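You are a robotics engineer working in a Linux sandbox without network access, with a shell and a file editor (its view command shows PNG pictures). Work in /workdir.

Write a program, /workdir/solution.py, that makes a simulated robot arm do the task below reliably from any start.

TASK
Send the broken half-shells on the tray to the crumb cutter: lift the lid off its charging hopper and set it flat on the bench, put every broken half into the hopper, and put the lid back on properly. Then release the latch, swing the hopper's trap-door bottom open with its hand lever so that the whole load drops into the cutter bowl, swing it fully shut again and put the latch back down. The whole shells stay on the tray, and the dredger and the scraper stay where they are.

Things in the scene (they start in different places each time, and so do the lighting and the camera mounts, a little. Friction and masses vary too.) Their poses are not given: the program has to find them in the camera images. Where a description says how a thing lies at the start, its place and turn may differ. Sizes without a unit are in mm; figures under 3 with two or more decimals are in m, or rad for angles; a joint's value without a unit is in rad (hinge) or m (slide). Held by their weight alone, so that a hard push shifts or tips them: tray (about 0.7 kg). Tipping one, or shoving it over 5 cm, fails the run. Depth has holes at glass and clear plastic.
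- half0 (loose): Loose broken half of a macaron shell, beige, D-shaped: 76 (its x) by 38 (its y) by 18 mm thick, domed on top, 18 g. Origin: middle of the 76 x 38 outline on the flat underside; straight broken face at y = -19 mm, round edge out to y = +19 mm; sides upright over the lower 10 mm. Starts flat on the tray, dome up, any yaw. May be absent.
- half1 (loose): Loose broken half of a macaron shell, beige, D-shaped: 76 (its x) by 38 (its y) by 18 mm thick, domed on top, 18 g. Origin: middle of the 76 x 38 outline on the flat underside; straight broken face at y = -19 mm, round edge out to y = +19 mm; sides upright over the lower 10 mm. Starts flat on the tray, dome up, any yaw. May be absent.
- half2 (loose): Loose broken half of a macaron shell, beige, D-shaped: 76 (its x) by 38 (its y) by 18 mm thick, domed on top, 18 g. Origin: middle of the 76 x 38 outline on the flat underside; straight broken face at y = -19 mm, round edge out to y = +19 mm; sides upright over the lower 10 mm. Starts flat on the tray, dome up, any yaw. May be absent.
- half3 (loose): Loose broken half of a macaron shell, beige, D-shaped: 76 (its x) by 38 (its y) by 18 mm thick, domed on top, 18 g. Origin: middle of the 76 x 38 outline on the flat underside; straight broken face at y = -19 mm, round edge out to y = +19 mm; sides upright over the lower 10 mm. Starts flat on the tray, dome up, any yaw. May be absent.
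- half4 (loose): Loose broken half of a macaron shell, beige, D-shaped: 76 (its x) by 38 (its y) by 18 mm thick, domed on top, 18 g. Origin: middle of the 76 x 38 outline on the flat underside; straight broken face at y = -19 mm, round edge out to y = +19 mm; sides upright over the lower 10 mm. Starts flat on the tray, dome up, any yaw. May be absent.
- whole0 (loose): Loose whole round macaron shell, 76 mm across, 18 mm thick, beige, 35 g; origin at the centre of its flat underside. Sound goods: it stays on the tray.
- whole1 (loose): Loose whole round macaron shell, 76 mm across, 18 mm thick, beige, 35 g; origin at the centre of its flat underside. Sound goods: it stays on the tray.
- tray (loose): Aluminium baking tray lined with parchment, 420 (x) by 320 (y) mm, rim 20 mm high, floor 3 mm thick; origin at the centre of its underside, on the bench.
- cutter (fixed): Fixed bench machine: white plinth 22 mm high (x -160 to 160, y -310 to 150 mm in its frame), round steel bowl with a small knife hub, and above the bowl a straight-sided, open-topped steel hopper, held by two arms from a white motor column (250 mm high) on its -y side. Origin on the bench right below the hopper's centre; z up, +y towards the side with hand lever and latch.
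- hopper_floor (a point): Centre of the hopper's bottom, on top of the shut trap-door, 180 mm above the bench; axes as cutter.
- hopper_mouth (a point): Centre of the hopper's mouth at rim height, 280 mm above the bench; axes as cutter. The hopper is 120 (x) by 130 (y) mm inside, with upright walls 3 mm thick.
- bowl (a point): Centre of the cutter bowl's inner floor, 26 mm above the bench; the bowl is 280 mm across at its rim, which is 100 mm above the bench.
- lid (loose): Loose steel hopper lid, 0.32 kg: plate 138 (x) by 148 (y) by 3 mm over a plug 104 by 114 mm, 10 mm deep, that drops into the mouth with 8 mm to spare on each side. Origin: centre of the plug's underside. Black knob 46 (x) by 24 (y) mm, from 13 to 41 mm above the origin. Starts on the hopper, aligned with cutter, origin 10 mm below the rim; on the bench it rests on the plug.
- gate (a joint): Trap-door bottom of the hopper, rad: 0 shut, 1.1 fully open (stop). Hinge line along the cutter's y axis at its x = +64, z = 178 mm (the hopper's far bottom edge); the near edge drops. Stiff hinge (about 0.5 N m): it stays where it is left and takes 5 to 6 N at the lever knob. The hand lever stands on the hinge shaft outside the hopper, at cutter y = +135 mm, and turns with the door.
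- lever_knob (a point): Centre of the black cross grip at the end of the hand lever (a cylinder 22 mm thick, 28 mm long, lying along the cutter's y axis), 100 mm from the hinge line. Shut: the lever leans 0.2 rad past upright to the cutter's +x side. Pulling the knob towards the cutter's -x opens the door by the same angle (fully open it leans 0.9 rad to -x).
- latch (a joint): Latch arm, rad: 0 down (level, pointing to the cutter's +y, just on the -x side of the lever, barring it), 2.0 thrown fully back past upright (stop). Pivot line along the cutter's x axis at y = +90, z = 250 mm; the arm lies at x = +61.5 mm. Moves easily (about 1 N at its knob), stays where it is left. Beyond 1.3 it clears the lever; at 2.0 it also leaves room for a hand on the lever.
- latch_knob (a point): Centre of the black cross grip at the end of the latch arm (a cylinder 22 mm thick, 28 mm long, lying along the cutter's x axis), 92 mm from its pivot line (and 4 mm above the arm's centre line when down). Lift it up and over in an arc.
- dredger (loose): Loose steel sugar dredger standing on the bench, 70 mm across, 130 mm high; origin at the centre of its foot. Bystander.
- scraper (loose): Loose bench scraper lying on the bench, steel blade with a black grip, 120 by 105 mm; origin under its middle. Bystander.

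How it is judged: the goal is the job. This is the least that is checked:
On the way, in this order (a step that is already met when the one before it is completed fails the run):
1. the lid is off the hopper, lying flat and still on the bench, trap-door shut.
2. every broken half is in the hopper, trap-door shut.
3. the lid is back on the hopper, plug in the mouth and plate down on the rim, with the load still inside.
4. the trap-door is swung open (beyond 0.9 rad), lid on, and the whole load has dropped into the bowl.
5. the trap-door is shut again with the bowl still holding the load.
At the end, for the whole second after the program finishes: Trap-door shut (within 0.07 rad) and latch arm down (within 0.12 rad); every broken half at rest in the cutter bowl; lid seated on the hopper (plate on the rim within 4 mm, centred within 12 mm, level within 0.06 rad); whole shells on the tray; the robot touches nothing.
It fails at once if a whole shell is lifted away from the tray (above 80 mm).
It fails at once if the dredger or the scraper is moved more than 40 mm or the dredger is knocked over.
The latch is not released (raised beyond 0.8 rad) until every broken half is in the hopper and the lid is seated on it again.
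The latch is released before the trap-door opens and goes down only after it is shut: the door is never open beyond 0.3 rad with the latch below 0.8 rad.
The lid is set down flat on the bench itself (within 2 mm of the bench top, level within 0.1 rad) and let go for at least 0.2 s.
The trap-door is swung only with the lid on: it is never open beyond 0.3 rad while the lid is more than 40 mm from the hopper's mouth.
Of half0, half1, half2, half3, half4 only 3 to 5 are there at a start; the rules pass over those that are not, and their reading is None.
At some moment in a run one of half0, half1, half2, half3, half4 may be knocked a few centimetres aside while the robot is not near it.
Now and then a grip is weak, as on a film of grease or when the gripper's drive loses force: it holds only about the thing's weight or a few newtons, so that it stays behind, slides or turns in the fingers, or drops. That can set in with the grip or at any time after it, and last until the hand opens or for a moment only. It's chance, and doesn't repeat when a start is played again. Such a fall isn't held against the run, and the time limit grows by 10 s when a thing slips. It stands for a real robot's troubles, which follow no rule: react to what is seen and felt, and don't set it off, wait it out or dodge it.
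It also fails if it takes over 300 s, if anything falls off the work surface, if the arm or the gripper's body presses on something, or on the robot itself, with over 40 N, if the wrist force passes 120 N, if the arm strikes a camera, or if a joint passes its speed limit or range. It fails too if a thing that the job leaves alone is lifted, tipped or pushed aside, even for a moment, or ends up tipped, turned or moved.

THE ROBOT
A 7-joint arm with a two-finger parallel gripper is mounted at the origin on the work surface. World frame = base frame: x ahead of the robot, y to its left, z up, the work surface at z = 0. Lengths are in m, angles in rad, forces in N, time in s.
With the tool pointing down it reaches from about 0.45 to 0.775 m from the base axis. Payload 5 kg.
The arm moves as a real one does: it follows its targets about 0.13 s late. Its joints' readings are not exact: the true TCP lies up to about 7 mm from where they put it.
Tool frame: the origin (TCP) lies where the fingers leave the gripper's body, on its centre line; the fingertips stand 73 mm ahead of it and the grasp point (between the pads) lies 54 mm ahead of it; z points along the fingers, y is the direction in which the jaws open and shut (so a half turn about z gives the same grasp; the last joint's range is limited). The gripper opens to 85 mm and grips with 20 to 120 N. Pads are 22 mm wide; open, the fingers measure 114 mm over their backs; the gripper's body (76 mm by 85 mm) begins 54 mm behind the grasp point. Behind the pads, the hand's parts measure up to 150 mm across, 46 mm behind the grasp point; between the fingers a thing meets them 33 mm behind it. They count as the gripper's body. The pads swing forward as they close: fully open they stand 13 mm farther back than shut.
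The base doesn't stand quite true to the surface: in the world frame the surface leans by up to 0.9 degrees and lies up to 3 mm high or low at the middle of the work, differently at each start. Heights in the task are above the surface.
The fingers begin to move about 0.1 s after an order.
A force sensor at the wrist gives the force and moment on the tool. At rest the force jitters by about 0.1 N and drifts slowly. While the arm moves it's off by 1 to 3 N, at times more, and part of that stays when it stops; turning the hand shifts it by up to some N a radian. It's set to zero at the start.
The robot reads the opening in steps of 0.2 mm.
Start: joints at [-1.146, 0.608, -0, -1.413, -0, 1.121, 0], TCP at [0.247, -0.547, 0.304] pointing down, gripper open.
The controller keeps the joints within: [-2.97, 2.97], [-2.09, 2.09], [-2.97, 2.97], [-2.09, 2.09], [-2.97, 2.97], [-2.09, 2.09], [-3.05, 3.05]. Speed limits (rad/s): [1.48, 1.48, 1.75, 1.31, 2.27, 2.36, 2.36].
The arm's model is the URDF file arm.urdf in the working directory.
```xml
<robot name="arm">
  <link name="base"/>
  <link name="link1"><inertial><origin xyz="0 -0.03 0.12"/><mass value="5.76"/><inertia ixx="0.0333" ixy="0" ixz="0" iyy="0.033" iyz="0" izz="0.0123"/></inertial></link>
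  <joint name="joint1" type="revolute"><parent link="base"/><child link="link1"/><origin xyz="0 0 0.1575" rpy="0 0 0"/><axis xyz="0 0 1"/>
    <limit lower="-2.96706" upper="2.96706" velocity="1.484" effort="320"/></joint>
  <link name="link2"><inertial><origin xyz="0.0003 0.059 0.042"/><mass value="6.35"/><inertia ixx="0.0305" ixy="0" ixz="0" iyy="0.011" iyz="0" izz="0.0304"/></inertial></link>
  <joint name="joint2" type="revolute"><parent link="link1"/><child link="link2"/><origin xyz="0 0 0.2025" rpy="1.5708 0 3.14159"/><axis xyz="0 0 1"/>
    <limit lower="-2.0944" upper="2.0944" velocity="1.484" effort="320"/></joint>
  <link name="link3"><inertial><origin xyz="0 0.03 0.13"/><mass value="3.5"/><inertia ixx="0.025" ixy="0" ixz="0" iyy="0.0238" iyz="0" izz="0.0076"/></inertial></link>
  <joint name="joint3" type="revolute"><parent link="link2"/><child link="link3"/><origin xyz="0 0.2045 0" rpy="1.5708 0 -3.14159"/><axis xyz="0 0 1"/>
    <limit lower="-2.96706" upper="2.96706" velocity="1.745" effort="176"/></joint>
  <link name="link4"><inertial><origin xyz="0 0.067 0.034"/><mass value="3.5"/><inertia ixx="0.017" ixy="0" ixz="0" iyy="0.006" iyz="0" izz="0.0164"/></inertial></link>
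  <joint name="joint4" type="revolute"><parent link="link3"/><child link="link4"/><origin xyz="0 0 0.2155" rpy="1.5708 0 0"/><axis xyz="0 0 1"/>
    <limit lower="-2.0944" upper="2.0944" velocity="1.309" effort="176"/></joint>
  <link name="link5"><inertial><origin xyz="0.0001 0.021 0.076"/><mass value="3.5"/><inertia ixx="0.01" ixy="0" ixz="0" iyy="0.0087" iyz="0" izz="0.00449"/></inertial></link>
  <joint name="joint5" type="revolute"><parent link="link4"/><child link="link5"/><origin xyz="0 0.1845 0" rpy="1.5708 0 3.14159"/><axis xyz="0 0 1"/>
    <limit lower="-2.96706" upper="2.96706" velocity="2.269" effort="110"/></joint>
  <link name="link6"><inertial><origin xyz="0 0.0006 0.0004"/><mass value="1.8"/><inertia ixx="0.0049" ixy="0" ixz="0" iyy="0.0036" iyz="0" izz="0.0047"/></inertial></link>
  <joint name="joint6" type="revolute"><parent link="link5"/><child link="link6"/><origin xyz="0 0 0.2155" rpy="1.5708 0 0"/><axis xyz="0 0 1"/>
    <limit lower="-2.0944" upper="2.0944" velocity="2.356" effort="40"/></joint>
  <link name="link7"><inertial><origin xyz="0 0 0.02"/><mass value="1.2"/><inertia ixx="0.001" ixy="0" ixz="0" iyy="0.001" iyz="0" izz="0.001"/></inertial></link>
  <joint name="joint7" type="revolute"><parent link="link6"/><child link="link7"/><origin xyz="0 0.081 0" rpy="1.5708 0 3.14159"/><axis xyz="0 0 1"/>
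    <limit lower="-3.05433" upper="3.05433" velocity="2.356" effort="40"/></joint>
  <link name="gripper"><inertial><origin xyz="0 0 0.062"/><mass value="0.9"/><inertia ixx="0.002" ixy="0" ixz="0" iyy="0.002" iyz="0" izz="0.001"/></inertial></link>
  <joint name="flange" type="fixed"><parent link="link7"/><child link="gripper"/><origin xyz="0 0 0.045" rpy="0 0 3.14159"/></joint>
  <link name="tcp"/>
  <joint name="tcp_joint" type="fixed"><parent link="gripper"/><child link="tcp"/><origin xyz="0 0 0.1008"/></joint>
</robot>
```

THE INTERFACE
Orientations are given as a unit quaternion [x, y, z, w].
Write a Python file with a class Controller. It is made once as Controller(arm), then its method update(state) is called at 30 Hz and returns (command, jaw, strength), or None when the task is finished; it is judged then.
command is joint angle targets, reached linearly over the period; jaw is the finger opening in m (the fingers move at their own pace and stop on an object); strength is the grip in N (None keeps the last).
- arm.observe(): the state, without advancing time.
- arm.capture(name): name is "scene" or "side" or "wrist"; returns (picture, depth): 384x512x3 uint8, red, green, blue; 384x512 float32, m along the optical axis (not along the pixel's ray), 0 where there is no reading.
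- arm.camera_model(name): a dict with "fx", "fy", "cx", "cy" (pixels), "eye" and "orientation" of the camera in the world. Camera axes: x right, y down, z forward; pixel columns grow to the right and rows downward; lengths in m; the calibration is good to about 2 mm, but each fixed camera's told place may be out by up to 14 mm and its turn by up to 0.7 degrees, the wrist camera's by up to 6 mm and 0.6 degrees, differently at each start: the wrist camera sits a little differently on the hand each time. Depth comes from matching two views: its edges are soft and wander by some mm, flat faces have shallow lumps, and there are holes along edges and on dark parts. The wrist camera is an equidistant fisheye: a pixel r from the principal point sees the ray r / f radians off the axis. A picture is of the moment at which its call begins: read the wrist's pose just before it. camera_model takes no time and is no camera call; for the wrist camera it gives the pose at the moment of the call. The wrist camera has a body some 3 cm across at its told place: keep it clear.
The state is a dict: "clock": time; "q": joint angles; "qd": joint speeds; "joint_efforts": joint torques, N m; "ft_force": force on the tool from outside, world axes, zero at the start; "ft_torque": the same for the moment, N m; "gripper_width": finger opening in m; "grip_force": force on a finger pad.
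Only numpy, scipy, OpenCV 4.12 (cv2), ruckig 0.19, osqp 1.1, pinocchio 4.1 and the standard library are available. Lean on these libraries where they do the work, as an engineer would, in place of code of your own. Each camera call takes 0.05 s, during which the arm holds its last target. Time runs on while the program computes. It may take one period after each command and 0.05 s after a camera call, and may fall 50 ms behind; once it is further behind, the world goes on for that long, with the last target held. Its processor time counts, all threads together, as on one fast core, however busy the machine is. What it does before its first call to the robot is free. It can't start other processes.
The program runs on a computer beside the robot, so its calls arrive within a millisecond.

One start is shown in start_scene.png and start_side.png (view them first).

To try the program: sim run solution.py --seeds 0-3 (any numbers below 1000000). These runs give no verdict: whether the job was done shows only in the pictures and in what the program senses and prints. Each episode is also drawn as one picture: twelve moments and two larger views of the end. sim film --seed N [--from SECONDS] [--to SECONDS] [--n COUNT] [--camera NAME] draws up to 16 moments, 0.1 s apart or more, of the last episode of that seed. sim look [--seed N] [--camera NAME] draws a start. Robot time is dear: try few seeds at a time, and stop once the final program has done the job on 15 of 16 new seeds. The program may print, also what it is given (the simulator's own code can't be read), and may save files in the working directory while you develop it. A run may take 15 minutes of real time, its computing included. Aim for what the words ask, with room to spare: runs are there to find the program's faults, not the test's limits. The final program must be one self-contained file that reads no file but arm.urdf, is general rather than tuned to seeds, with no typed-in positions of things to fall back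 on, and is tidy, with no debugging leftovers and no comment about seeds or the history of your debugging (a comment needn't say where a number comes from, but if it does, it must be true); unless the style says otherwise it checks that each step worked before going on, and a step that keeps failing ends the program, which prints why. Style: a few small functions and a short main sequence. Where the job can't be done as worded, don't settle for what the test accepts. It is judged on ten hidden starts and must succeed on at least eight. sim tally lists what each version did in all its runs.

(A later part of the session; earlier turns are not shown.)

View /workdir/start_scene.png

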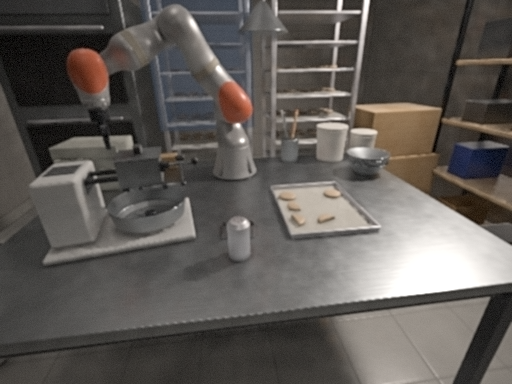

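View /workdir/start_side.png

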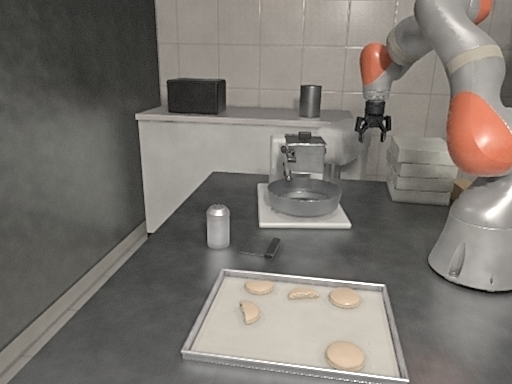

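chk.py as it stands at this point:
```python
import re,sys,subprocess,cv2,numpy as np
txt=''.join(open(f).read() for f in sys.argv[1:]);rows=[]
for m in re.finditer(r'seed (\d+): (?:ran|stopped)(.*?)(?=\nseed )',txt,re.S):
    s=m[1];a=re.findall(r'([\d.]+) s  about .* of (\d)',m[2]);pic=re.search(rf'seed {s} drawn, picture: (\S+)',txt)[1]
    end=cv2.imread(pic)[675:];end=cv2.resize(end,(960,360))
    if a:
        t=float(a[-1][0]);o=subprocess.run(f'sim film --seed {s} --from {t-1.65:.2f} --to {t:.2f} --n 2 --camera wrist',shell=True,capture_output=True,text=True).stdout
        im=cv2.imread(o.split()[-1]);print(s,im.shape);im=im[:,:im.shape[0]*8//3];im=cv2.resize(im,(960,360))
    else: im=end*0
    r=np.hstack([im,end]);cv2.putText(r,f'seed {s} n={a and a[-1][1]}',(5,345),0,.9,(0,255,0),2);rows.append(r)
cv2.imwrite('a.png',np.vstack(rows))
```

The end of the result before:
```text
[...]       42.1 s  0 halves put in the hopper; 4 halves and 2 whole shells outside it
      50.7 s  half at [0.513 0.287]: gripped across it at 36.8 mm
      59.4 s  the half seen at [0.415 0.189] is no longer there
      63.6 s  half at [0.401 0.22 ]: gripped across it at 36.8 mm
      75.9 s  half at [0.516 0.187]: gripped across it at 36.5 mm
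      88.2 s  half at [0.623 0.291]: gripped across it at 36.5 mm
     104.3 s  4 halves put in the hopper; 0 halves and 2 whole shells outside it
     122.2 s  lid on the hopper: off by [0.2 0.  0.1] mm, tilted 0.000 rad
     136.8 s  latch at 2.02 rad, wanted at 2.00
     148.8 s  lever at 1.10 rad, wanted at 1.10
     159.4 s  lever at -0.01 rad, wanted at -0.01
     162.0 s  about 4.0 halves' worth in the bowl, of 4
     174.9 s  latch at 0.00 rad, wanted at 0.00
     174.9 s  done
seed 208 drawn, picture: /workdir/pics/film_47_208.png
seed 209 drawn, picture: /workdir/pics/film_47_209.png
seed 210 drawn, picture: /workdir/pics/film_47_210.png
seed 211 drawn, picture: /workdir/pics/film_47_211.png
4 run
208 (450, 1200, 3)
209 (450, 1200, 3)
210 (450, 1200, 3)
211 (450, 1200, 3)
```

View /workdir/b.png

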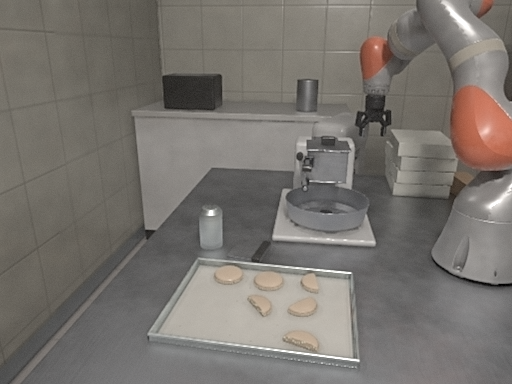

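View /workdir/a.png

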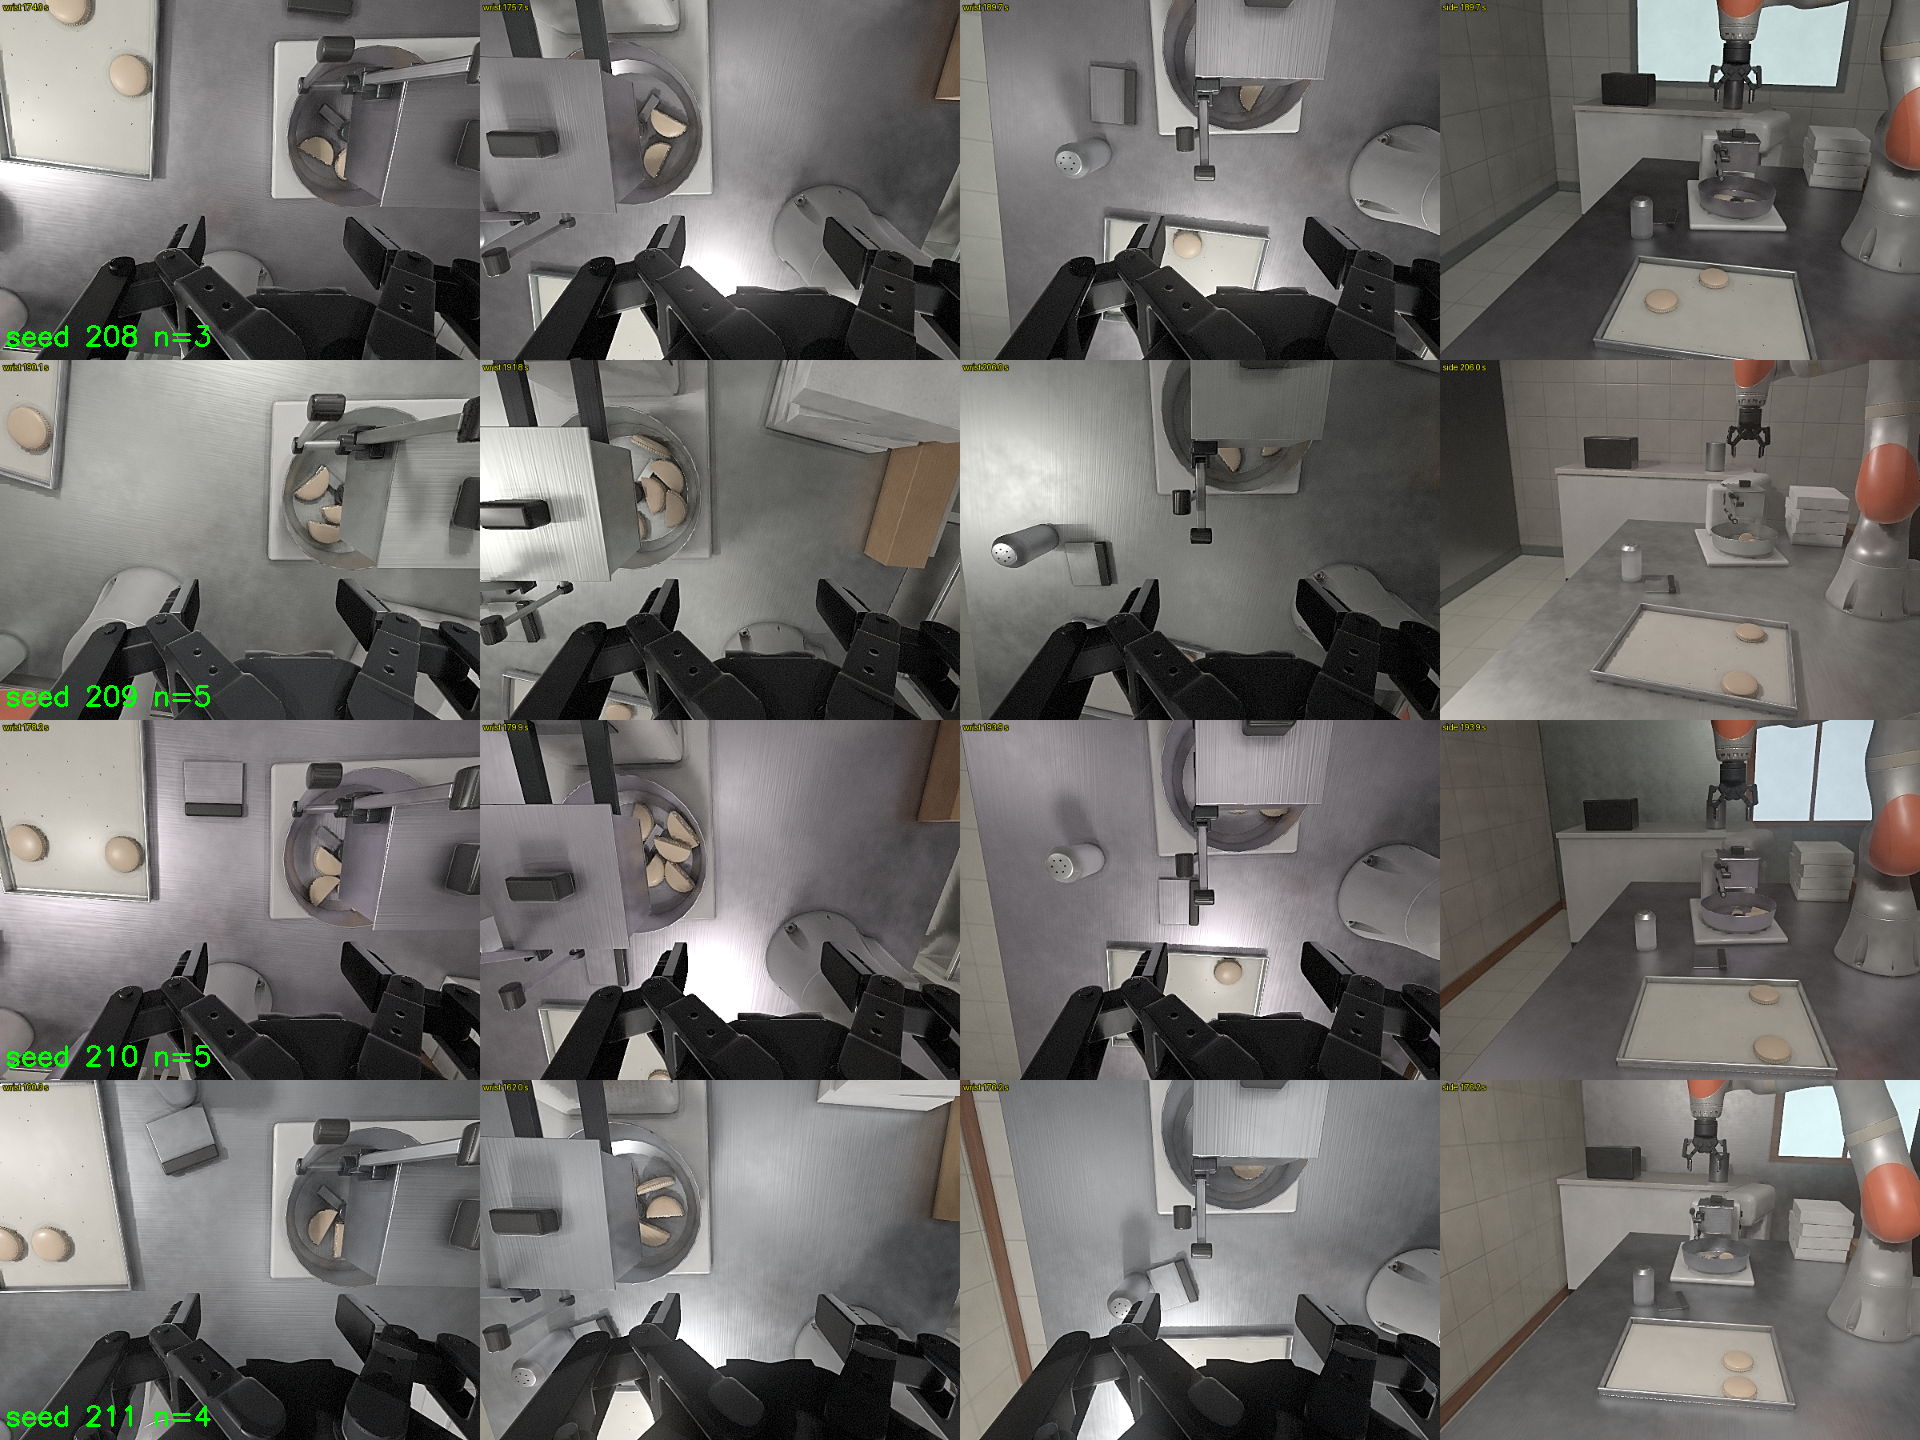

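```bash
cd /workdir; python3 - <<'E'
import subprocess,cv2,numpy as np
def film(s,a,b,n,c): return cv2.imread(subprocess.run(f'sim film --seed {s} --from {a} --to {b} --n {n} --camera {c}',shell=True,capture_output=True,text=True).stdout.split()[-1])
rows=[]
for s,t in((208,175.7),(211,162.0)):
    a=film(s,t-.9,t+.7,2,'wrist');b=film(s,t,t+10,2,'scene');c=film(s,t,t+10,2,'side')
    rows.append(np.hstack([a,cv2.resize(b[170:320,60:260],(600,450),interpolation=cv2.INTER_CUBIC)]))
    rows.append(np.hstack([film(s,t+1.2,t+9,2,'wrist'),cv2.resize(c[160:310,270:470],(600,450),interpolation=cv2.INTER_CUBIC)]))
cv2.imwrite('b.png',np.vstack(rows))
E
```

View /workdir/b.png

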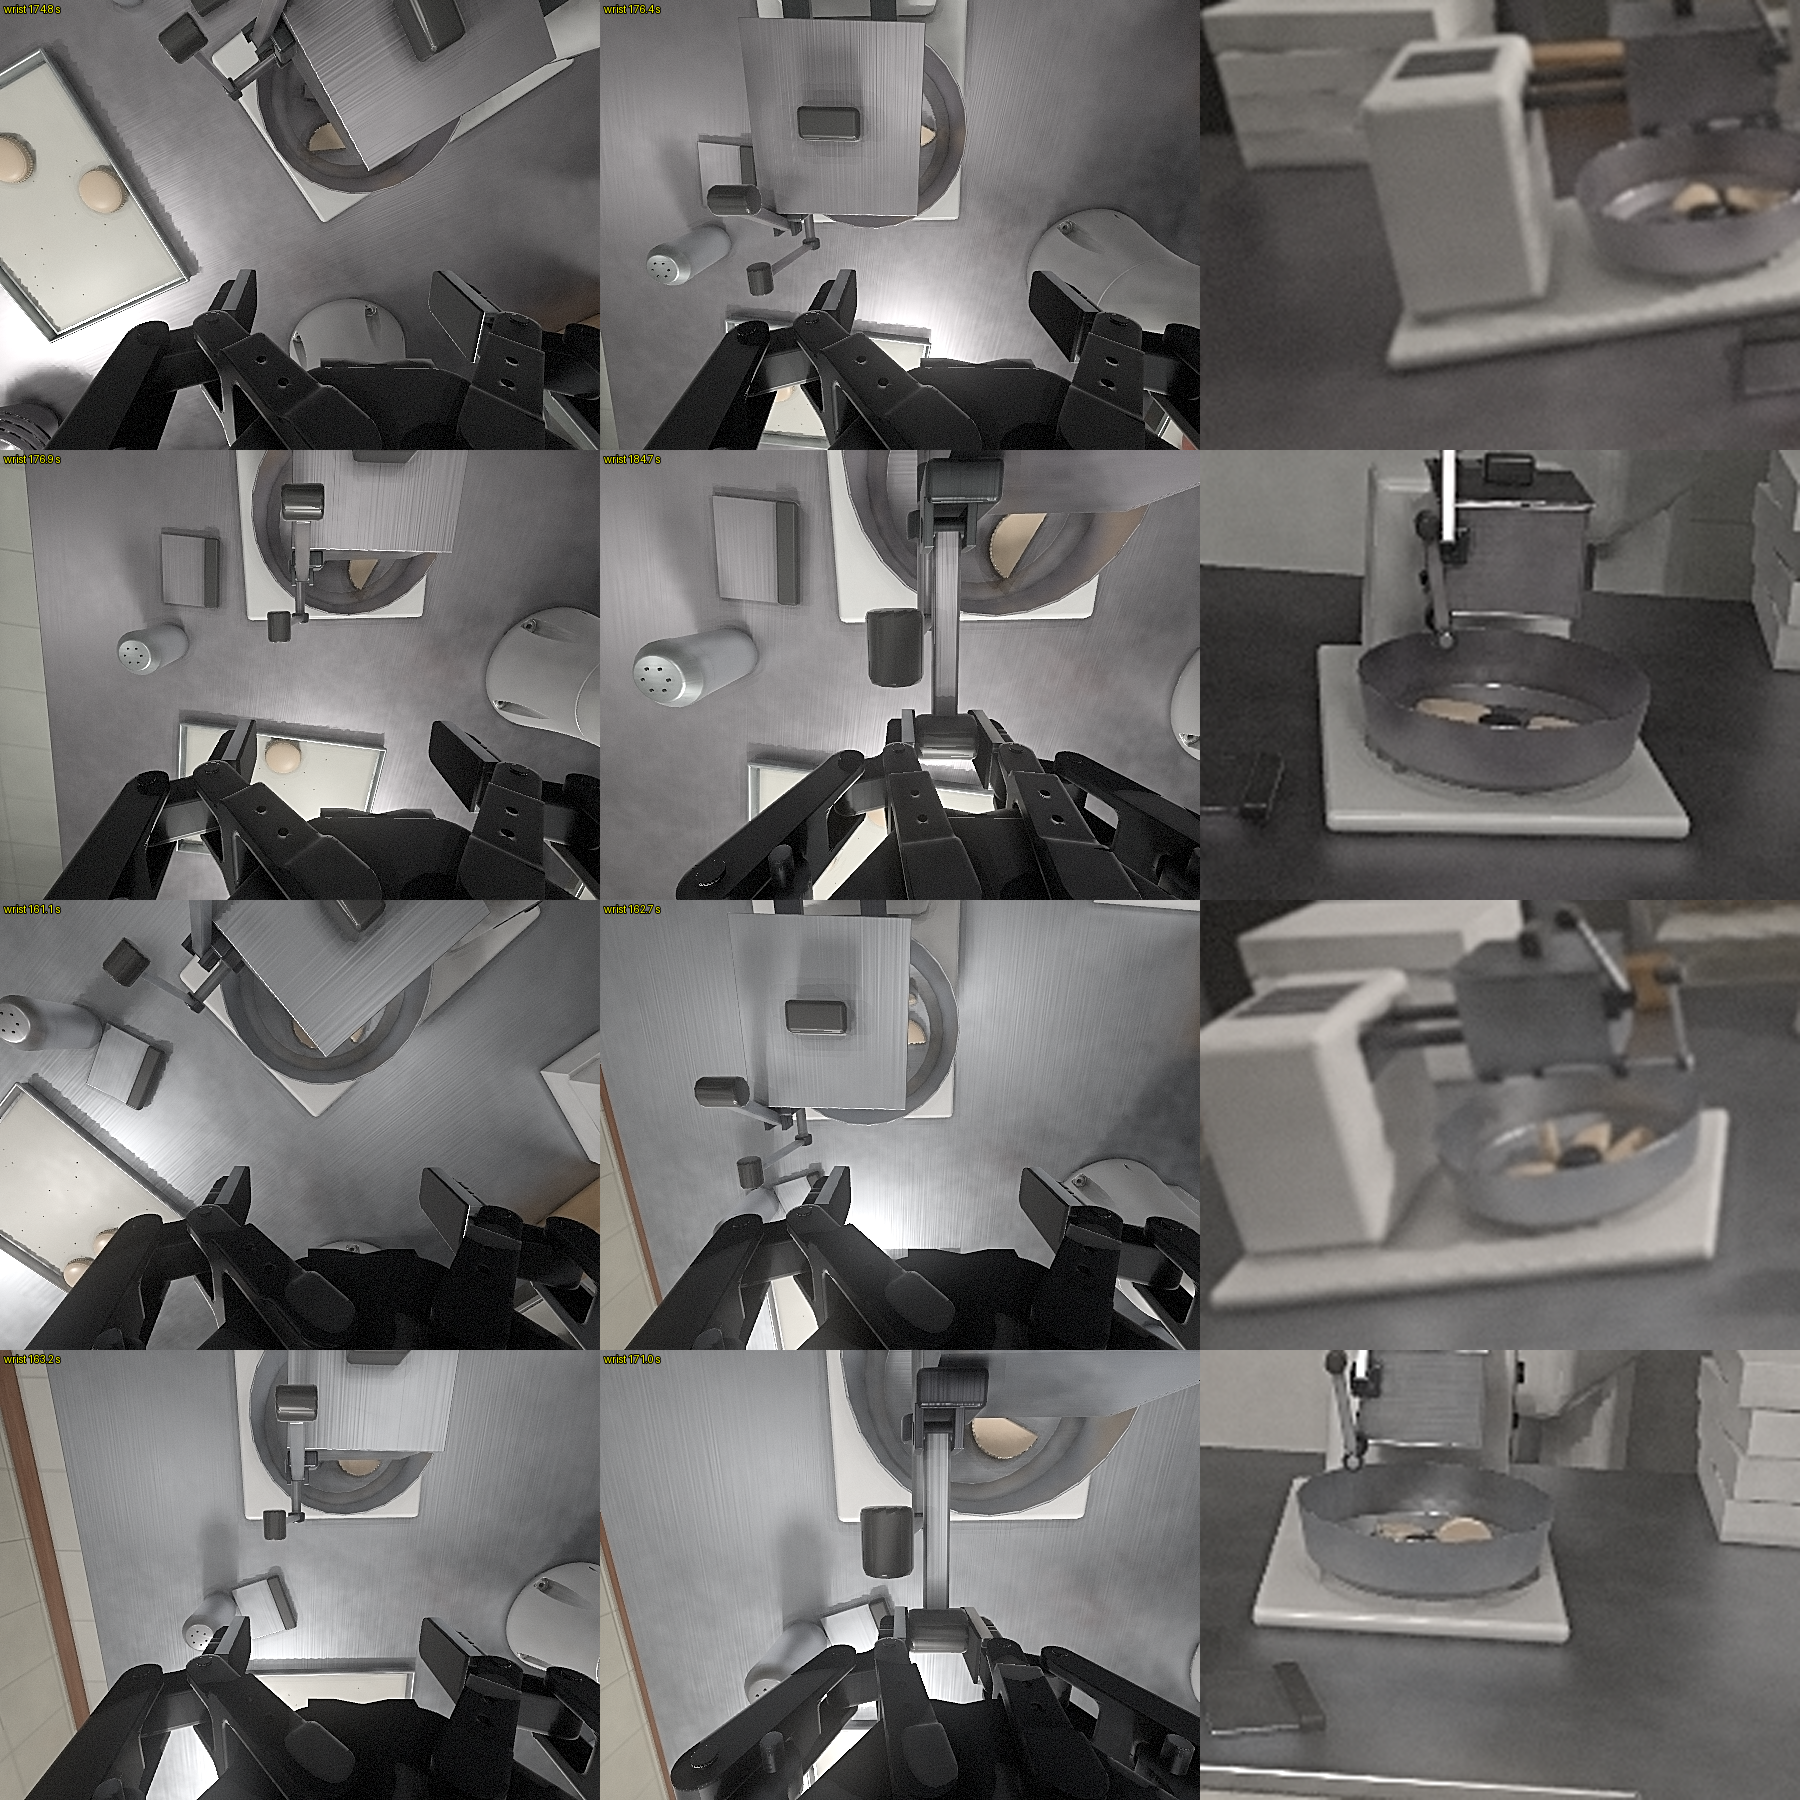

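```bash
cd /workdir; sim run solution.py --seeds 212-215 > g3 2>&1; cat g3; python3 chk.py g3; sim tally | tail -5
```

View /workdir/a.png

```text
seed 212: ran (185.5 s, 0.1 s of it while the program computed)
  peaks (forces smoothed over 0.04 s; joint_speed as a share of its limit): {'wrist_N': 26.1, 'joint_speed': 0.69}
  printed:
      15.6 s  cutter at [ 0.509 -0.359  0.008], turned -0.03 rad; wrist camera off by [5.7 3.  3.6] mm
      41.8 s  lid on the bench: off by [-0.8 -0.8  0.4] mm, tilted 0.001 rad
      41.8 s  0 halves put in the hopper; 5 halves and 2 whole shells outside it
      50.0 s  half at [0.546 0.134]: gripped across it at 36.8 mm
      61.5 s  half at [0.441 0.118]: gripped across it at 36.5 mm
      73.9 s  half at [0.426 0.338]: gripped across it at 36.5 mm
      86.3 s  half at [0.656 0.139]: gripped across it at 36.8 mm
      98.4 s  half at [0.538 0.233]: gripped across it at 36.8 mm
     113.9 s  5 halves put in the hopper; 0 halves and 2 whole shells outside it
     131.9 s  lid on the hopper: off by [0.4 0.2 0.1] mm, tilted 0.001 rad
     146.5 s  latch at 2.02 rad, wanted at 2.00
     158.5 s  lever at 1.10 rad, wanted at 1.10
     169.2 s  lever at -0.02 rad, wanted at -0.01
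     171.7 s  about 4.5 halves' worth in the bowl, of 5
     184.2 s  latch at -0.01 rad, wanted at -0.01
     184.2 s  done
seed 213: ran (162.37 s, 0.14 s of it while the program computed)
  peaks (forces smoothed over 0.04 s; joint_speed as a share of its limit): {'wrist_N': 22.0, 'joint_speed': 0.69}
  printed:
      15.5 s  cutter at [ 0.487 -0.359  0.004], turned 0.10 rad; wrist camera off by [ 2.3 -1.4  3.6] mm
      42.3 s  lid on the bench: off by [-0.2 -1.  -0.3] mm, tilted 0.003 rad
      42.3 s  0 halves put in the hopper; 3 halves and 2 whole shells outside it
      50.7 s  half at [0.441 0.14 ]: gripped across it at 36.5 mm
      62.6 s  half at [0.543 0.137]: gripped across it at 36.8 mm
      74.7 s  half at [0.545 0.031]: gripped across it at 36.5 mm
      90.6 s  3 halves put in the hopper; 0 halves and 2 whole shells outside it
     108.5 s  lid on the hopper: off by [ 0.5 -0.3  0.1] mm, tilted 0.001 rad
     123.1 s  latch at 2.01 rad, wanted at 2.00
     135.3 s  lever at 1.11 rad, wanted at 1.10
     146.1 s  lever at 0.00 rad, wanted at 0.00
     148.7 s  about 3.1 halves' worth in the bowl, of 3
     161.0 s  latch at -0.01 rad, wanted at -0.01
     161.0 s  done
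seed 214: ran (173.27 s, 0.17 s of it while the program computed)
  peaks (forces smoothed over 0.04 s; joint_speed as a share of its limit): {'wrist_N': 23.52, 'joint_speed': 0.7}
  printed:
      15.6 s  cutter at [ 0.482 -0.194  0.001], turned -0.11 rad; wrist camera off by [-1.3 -1.7 -0.4] mm
      41.8 s  lid on the bench: off by [ 0.1 -0.6  1.4] mm, tilted 0.003 rad
      41.8 s  0 halves put in the hopper; 4 halves and 2 whole shells outside it
      50.0 s  half at [0.451 0.126]: gripped across it at 36.8 mm
      61.6 s  half at [0.451 0.232]: gripped across it at 36.5 mm
      72.9 s  half at [0.655 0.103]: gripped across it at 36.8 mm
      80.7 s  the half seen at [0.559 0.218] is no longer there
      84.9 s  half at [0.526 0.221]: gripped across it at 36.8 mm
     100.0 s  4 halves put in the hopper; 0 halves and 2 whole shells outside it
     118.5 s  lid on the hopper: off by [ 0.3 -0.1  0.2] mm, tilted 0.000 rad
     133.3 s  latch at 2.04 rad, wanted at 2.00
     145.5 s  lever at 1.11 rad, wanted at 1.10
     156.1 s  lever at -0.01 rad, wanted at 0.00
     158.6 s  about 5.2 halves' worth in the bowl, of 4
     171.9 s  latch at -0.01 rad, wanted at 0.00
     171.9 s  done
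seed 215: ran (187.17 s, 0.13 s of it while the program computed)
  peaks (forces smoothed over 0.04 s; joint_speed as a share of its limit): {'wrist_N': 29.82, 'joint_speed': 0.69}
  printed:
      15.4 s  cutter at [ 0.528 -0.244  0.006], turned -0.01 rad; wrist camera off by [-0.9 -0.7  0. ] mm
      41.5 s  lid on the bench: off by [-0.2 -0.2 -0.1] mm, tilted 0.001 rad
      41.5 s  0 halves put in the hopper; 5 halves and 2 whole shells outside it
      50.1 s  half at [0.414 0.275]: gripped across it at 36.5 mm
      61.7 s  half at [0.419 0.168]: gripped across it at 36.8 mm
      74.2 s  half at [0.623 0.193]: gripped across it at 36.8 mm
      86.9 s  half at [0.4   0.382]: gripped across it at 36.8 mm
      99.5 s  half at [0.615 0.293]: gripped across it at 36.8 mm
     114.7 s  5 halves put in the hopper; 0 halves and 2 whole shells outside it
     132.7 s  lid on the hopper: off by [0.1 0.  0.2] mm, tilted 0.000 rad
     147.3 s  latch at 2.02 rad, wanted at 2.00
     159.5 s  lever at 1.10 rad, wanted at 1.10
     170.3 s  lever at -0.01 rad, wanted at 0.00
     172.8 s  about 5.1 halves' worth in the bowl, of 5
     185.8 s  latch at -0.01 rad, wanted at -0.01
     185.8 s  done
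seed 212 drawn, picture: /workdir/pics/film_51_212.png
seed 213 drawn, picture: /workdir/pics/film_51_213.png
seed 214 drawn, picture: /workdir/pics/film_51_214.png
seed 215 drawn, picture: /workdir/pics/film_51_215.png
4 run
212 (450, 1200, 3)
213 (450, 1200, 3)
214 (450, 1200, 3)
215 (450, 1200, 3)
version 11, devD.py: 1 runs, on seeds 16; peak wrist force 28 N, highest fall 241 mm, largest shift of a thing to be left alone 0 mm
version 12, devB.py: 1 runs, on seeds 12; peak wrist force 22 N, highest fall 284 mm, largest shift of a thing to be left alone 0 mm
version 13, solution.py: 8 runs, on seeds 0-1,100-105; peak wrist force 43 N, highest fall 84 mm, largest shift of a thing to be left alone 0 mm
version 14, dev.py: 1 runs, on seeds 103; peak wrist force 23 N, highest fall 70 mm, largest shift of a thing to be left alone 0 mm
version 15, solution.py as it stands: 16 runs, on seeds 200-215; peak wrist force 32 N, highest fall 106 mm, largest shift of a thing to be left alone 0 mm
```

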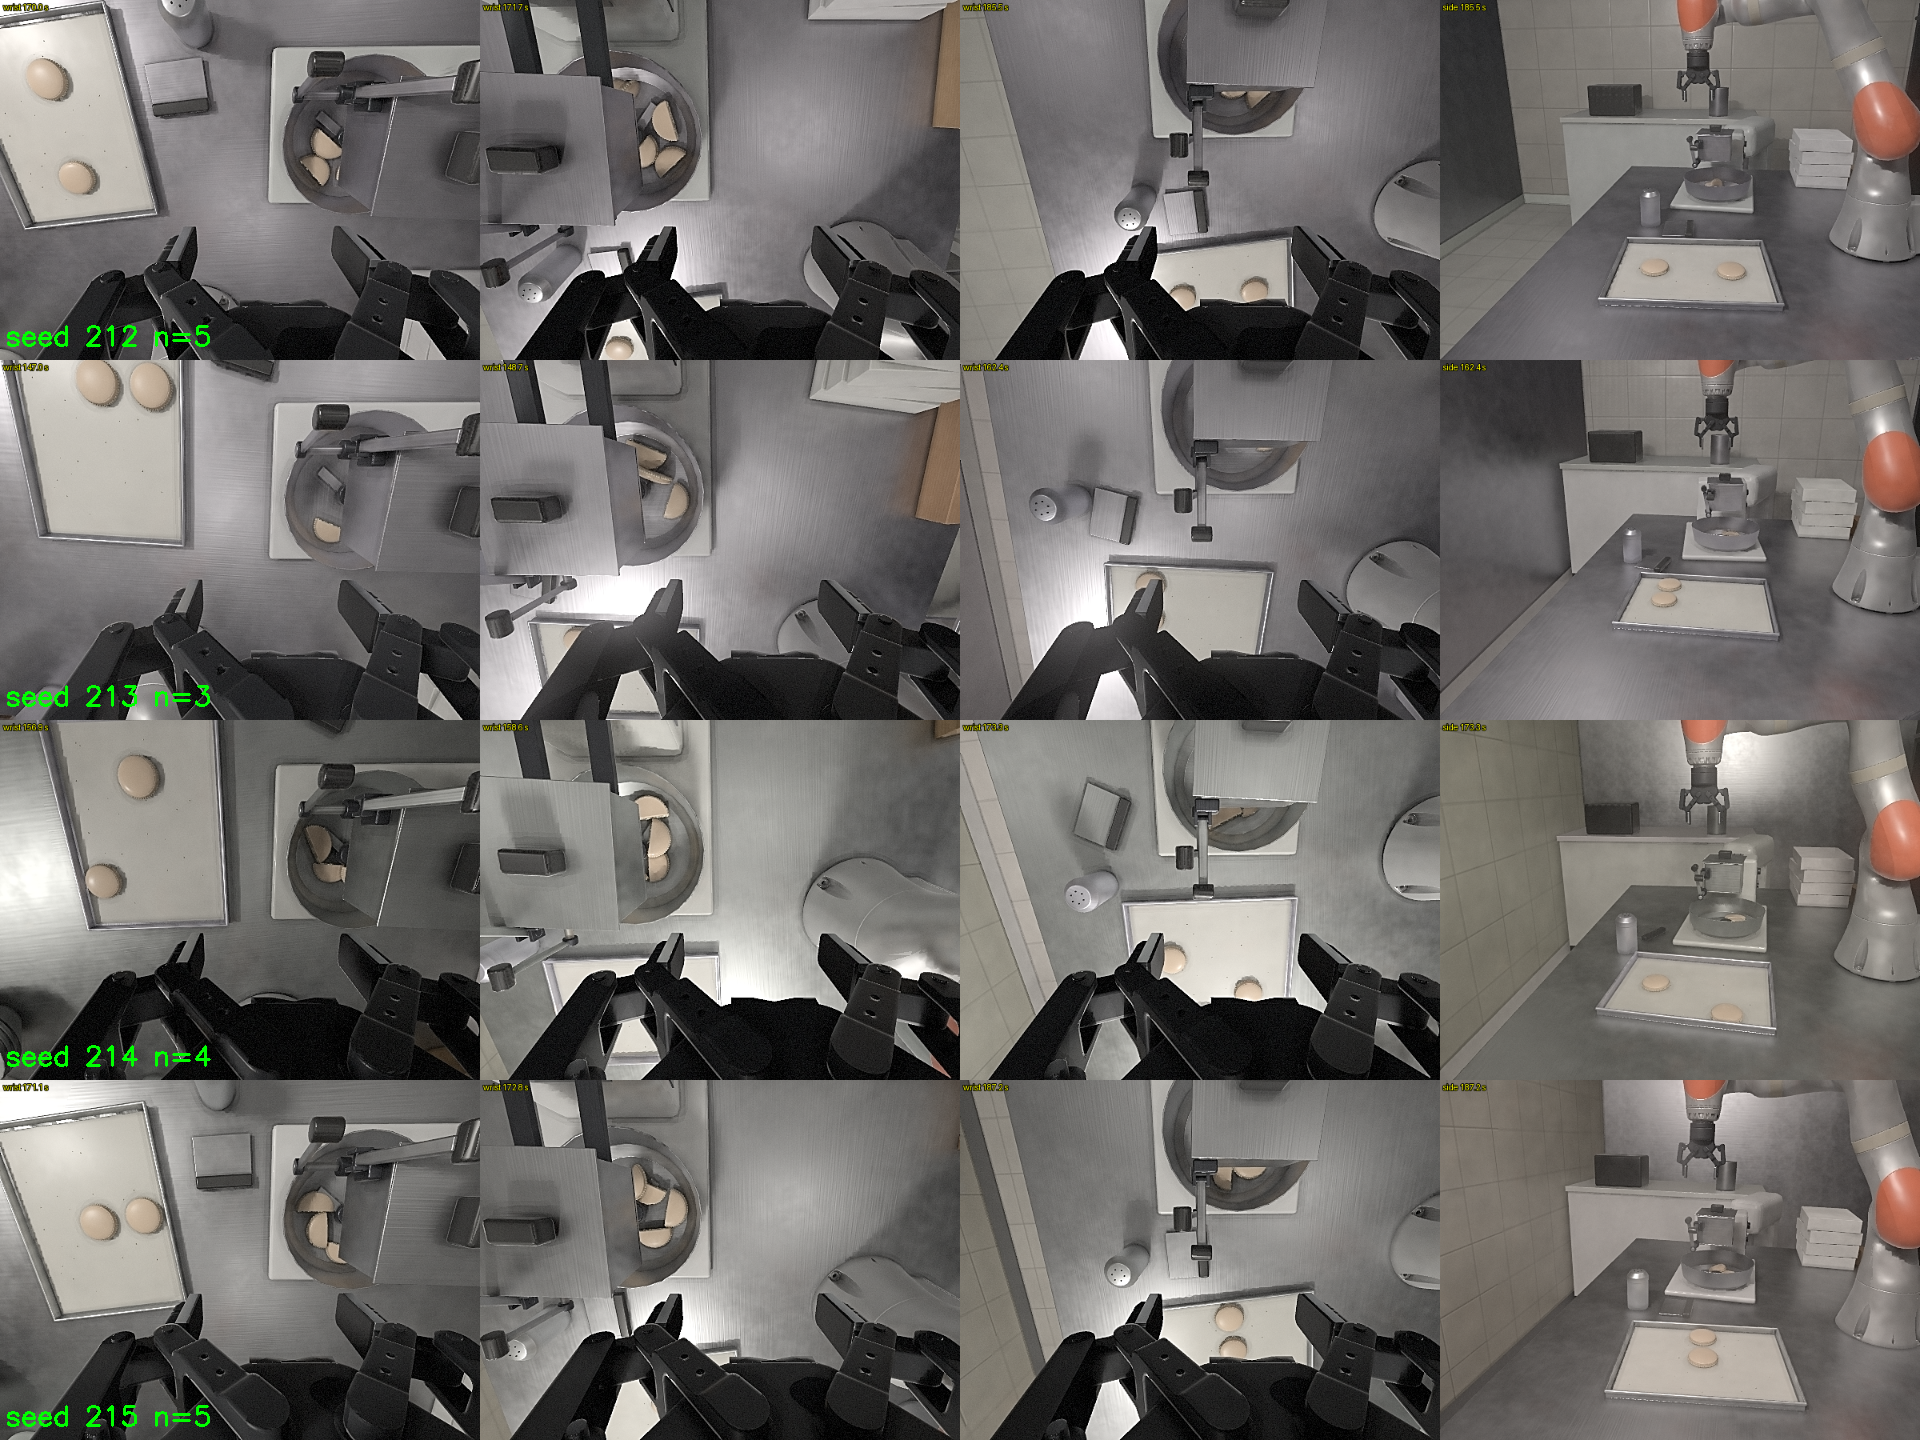

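```bash
cd /workdir; python3 - <<'E'
import subprocess,cv2,numpy as np
def film(s,a,b,n,c): return cv2.imread(subprocess.run(f'sim film --seed {s} --from {a} --to {b} --n {n} --camera {c}',shell=True,capture_output=True,text=True).stdout.split()[-1])
z=lambda im:cv2.resize(im,(600,450),interpolation=cv2.INTER_CUBIC)
cv2.imwrite('/tmp/b.png',np.hstack([z(film(212,171.6,172,2,'wrist')[60:260,80:347]),z(film(212,171,180,2,'scene')[180:330,80:280]),z(film(212,171,180,2,'side')[160:310,260:460])]))
E
mkdir -p /tmp/scratch; mv d dev* inj* probe* v?.py t?.py tail.py ed.py rp.py pl.py chk.py o? f? g? ?.png w?.png __pycache__ /tmp/scratch/; ls; grep -niE "seed|debug|open\(|pickle" solution.py; python3 -m pyflakes solution.py; sim tally | tail -1
```

View /tmp/b.png

```text
arm.urdf
pics
solution.py
start_scene.png
start_side.png
version 15, solution.py as it stands: 16 runs, on seeds 200-215; peak wrist force 32 N, highest fall 106 mm, largest shift of a thing to be left alone 0 mm
mv: cannot stat '__pycache__': No such file or directory
```

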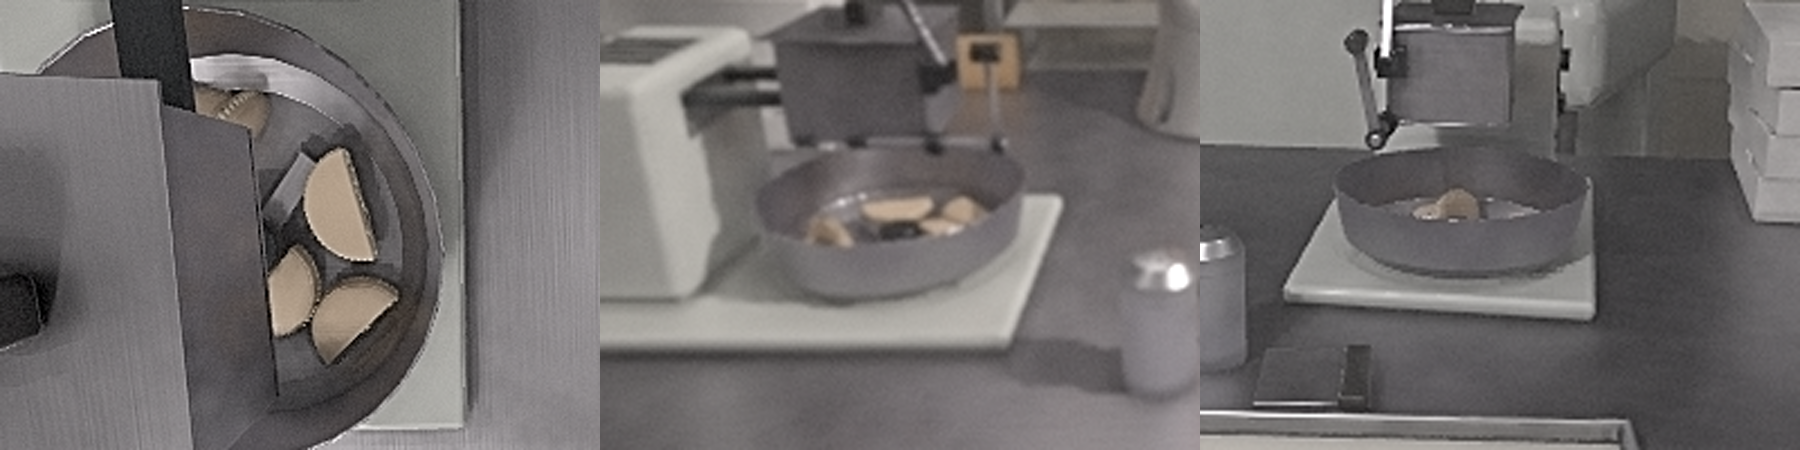

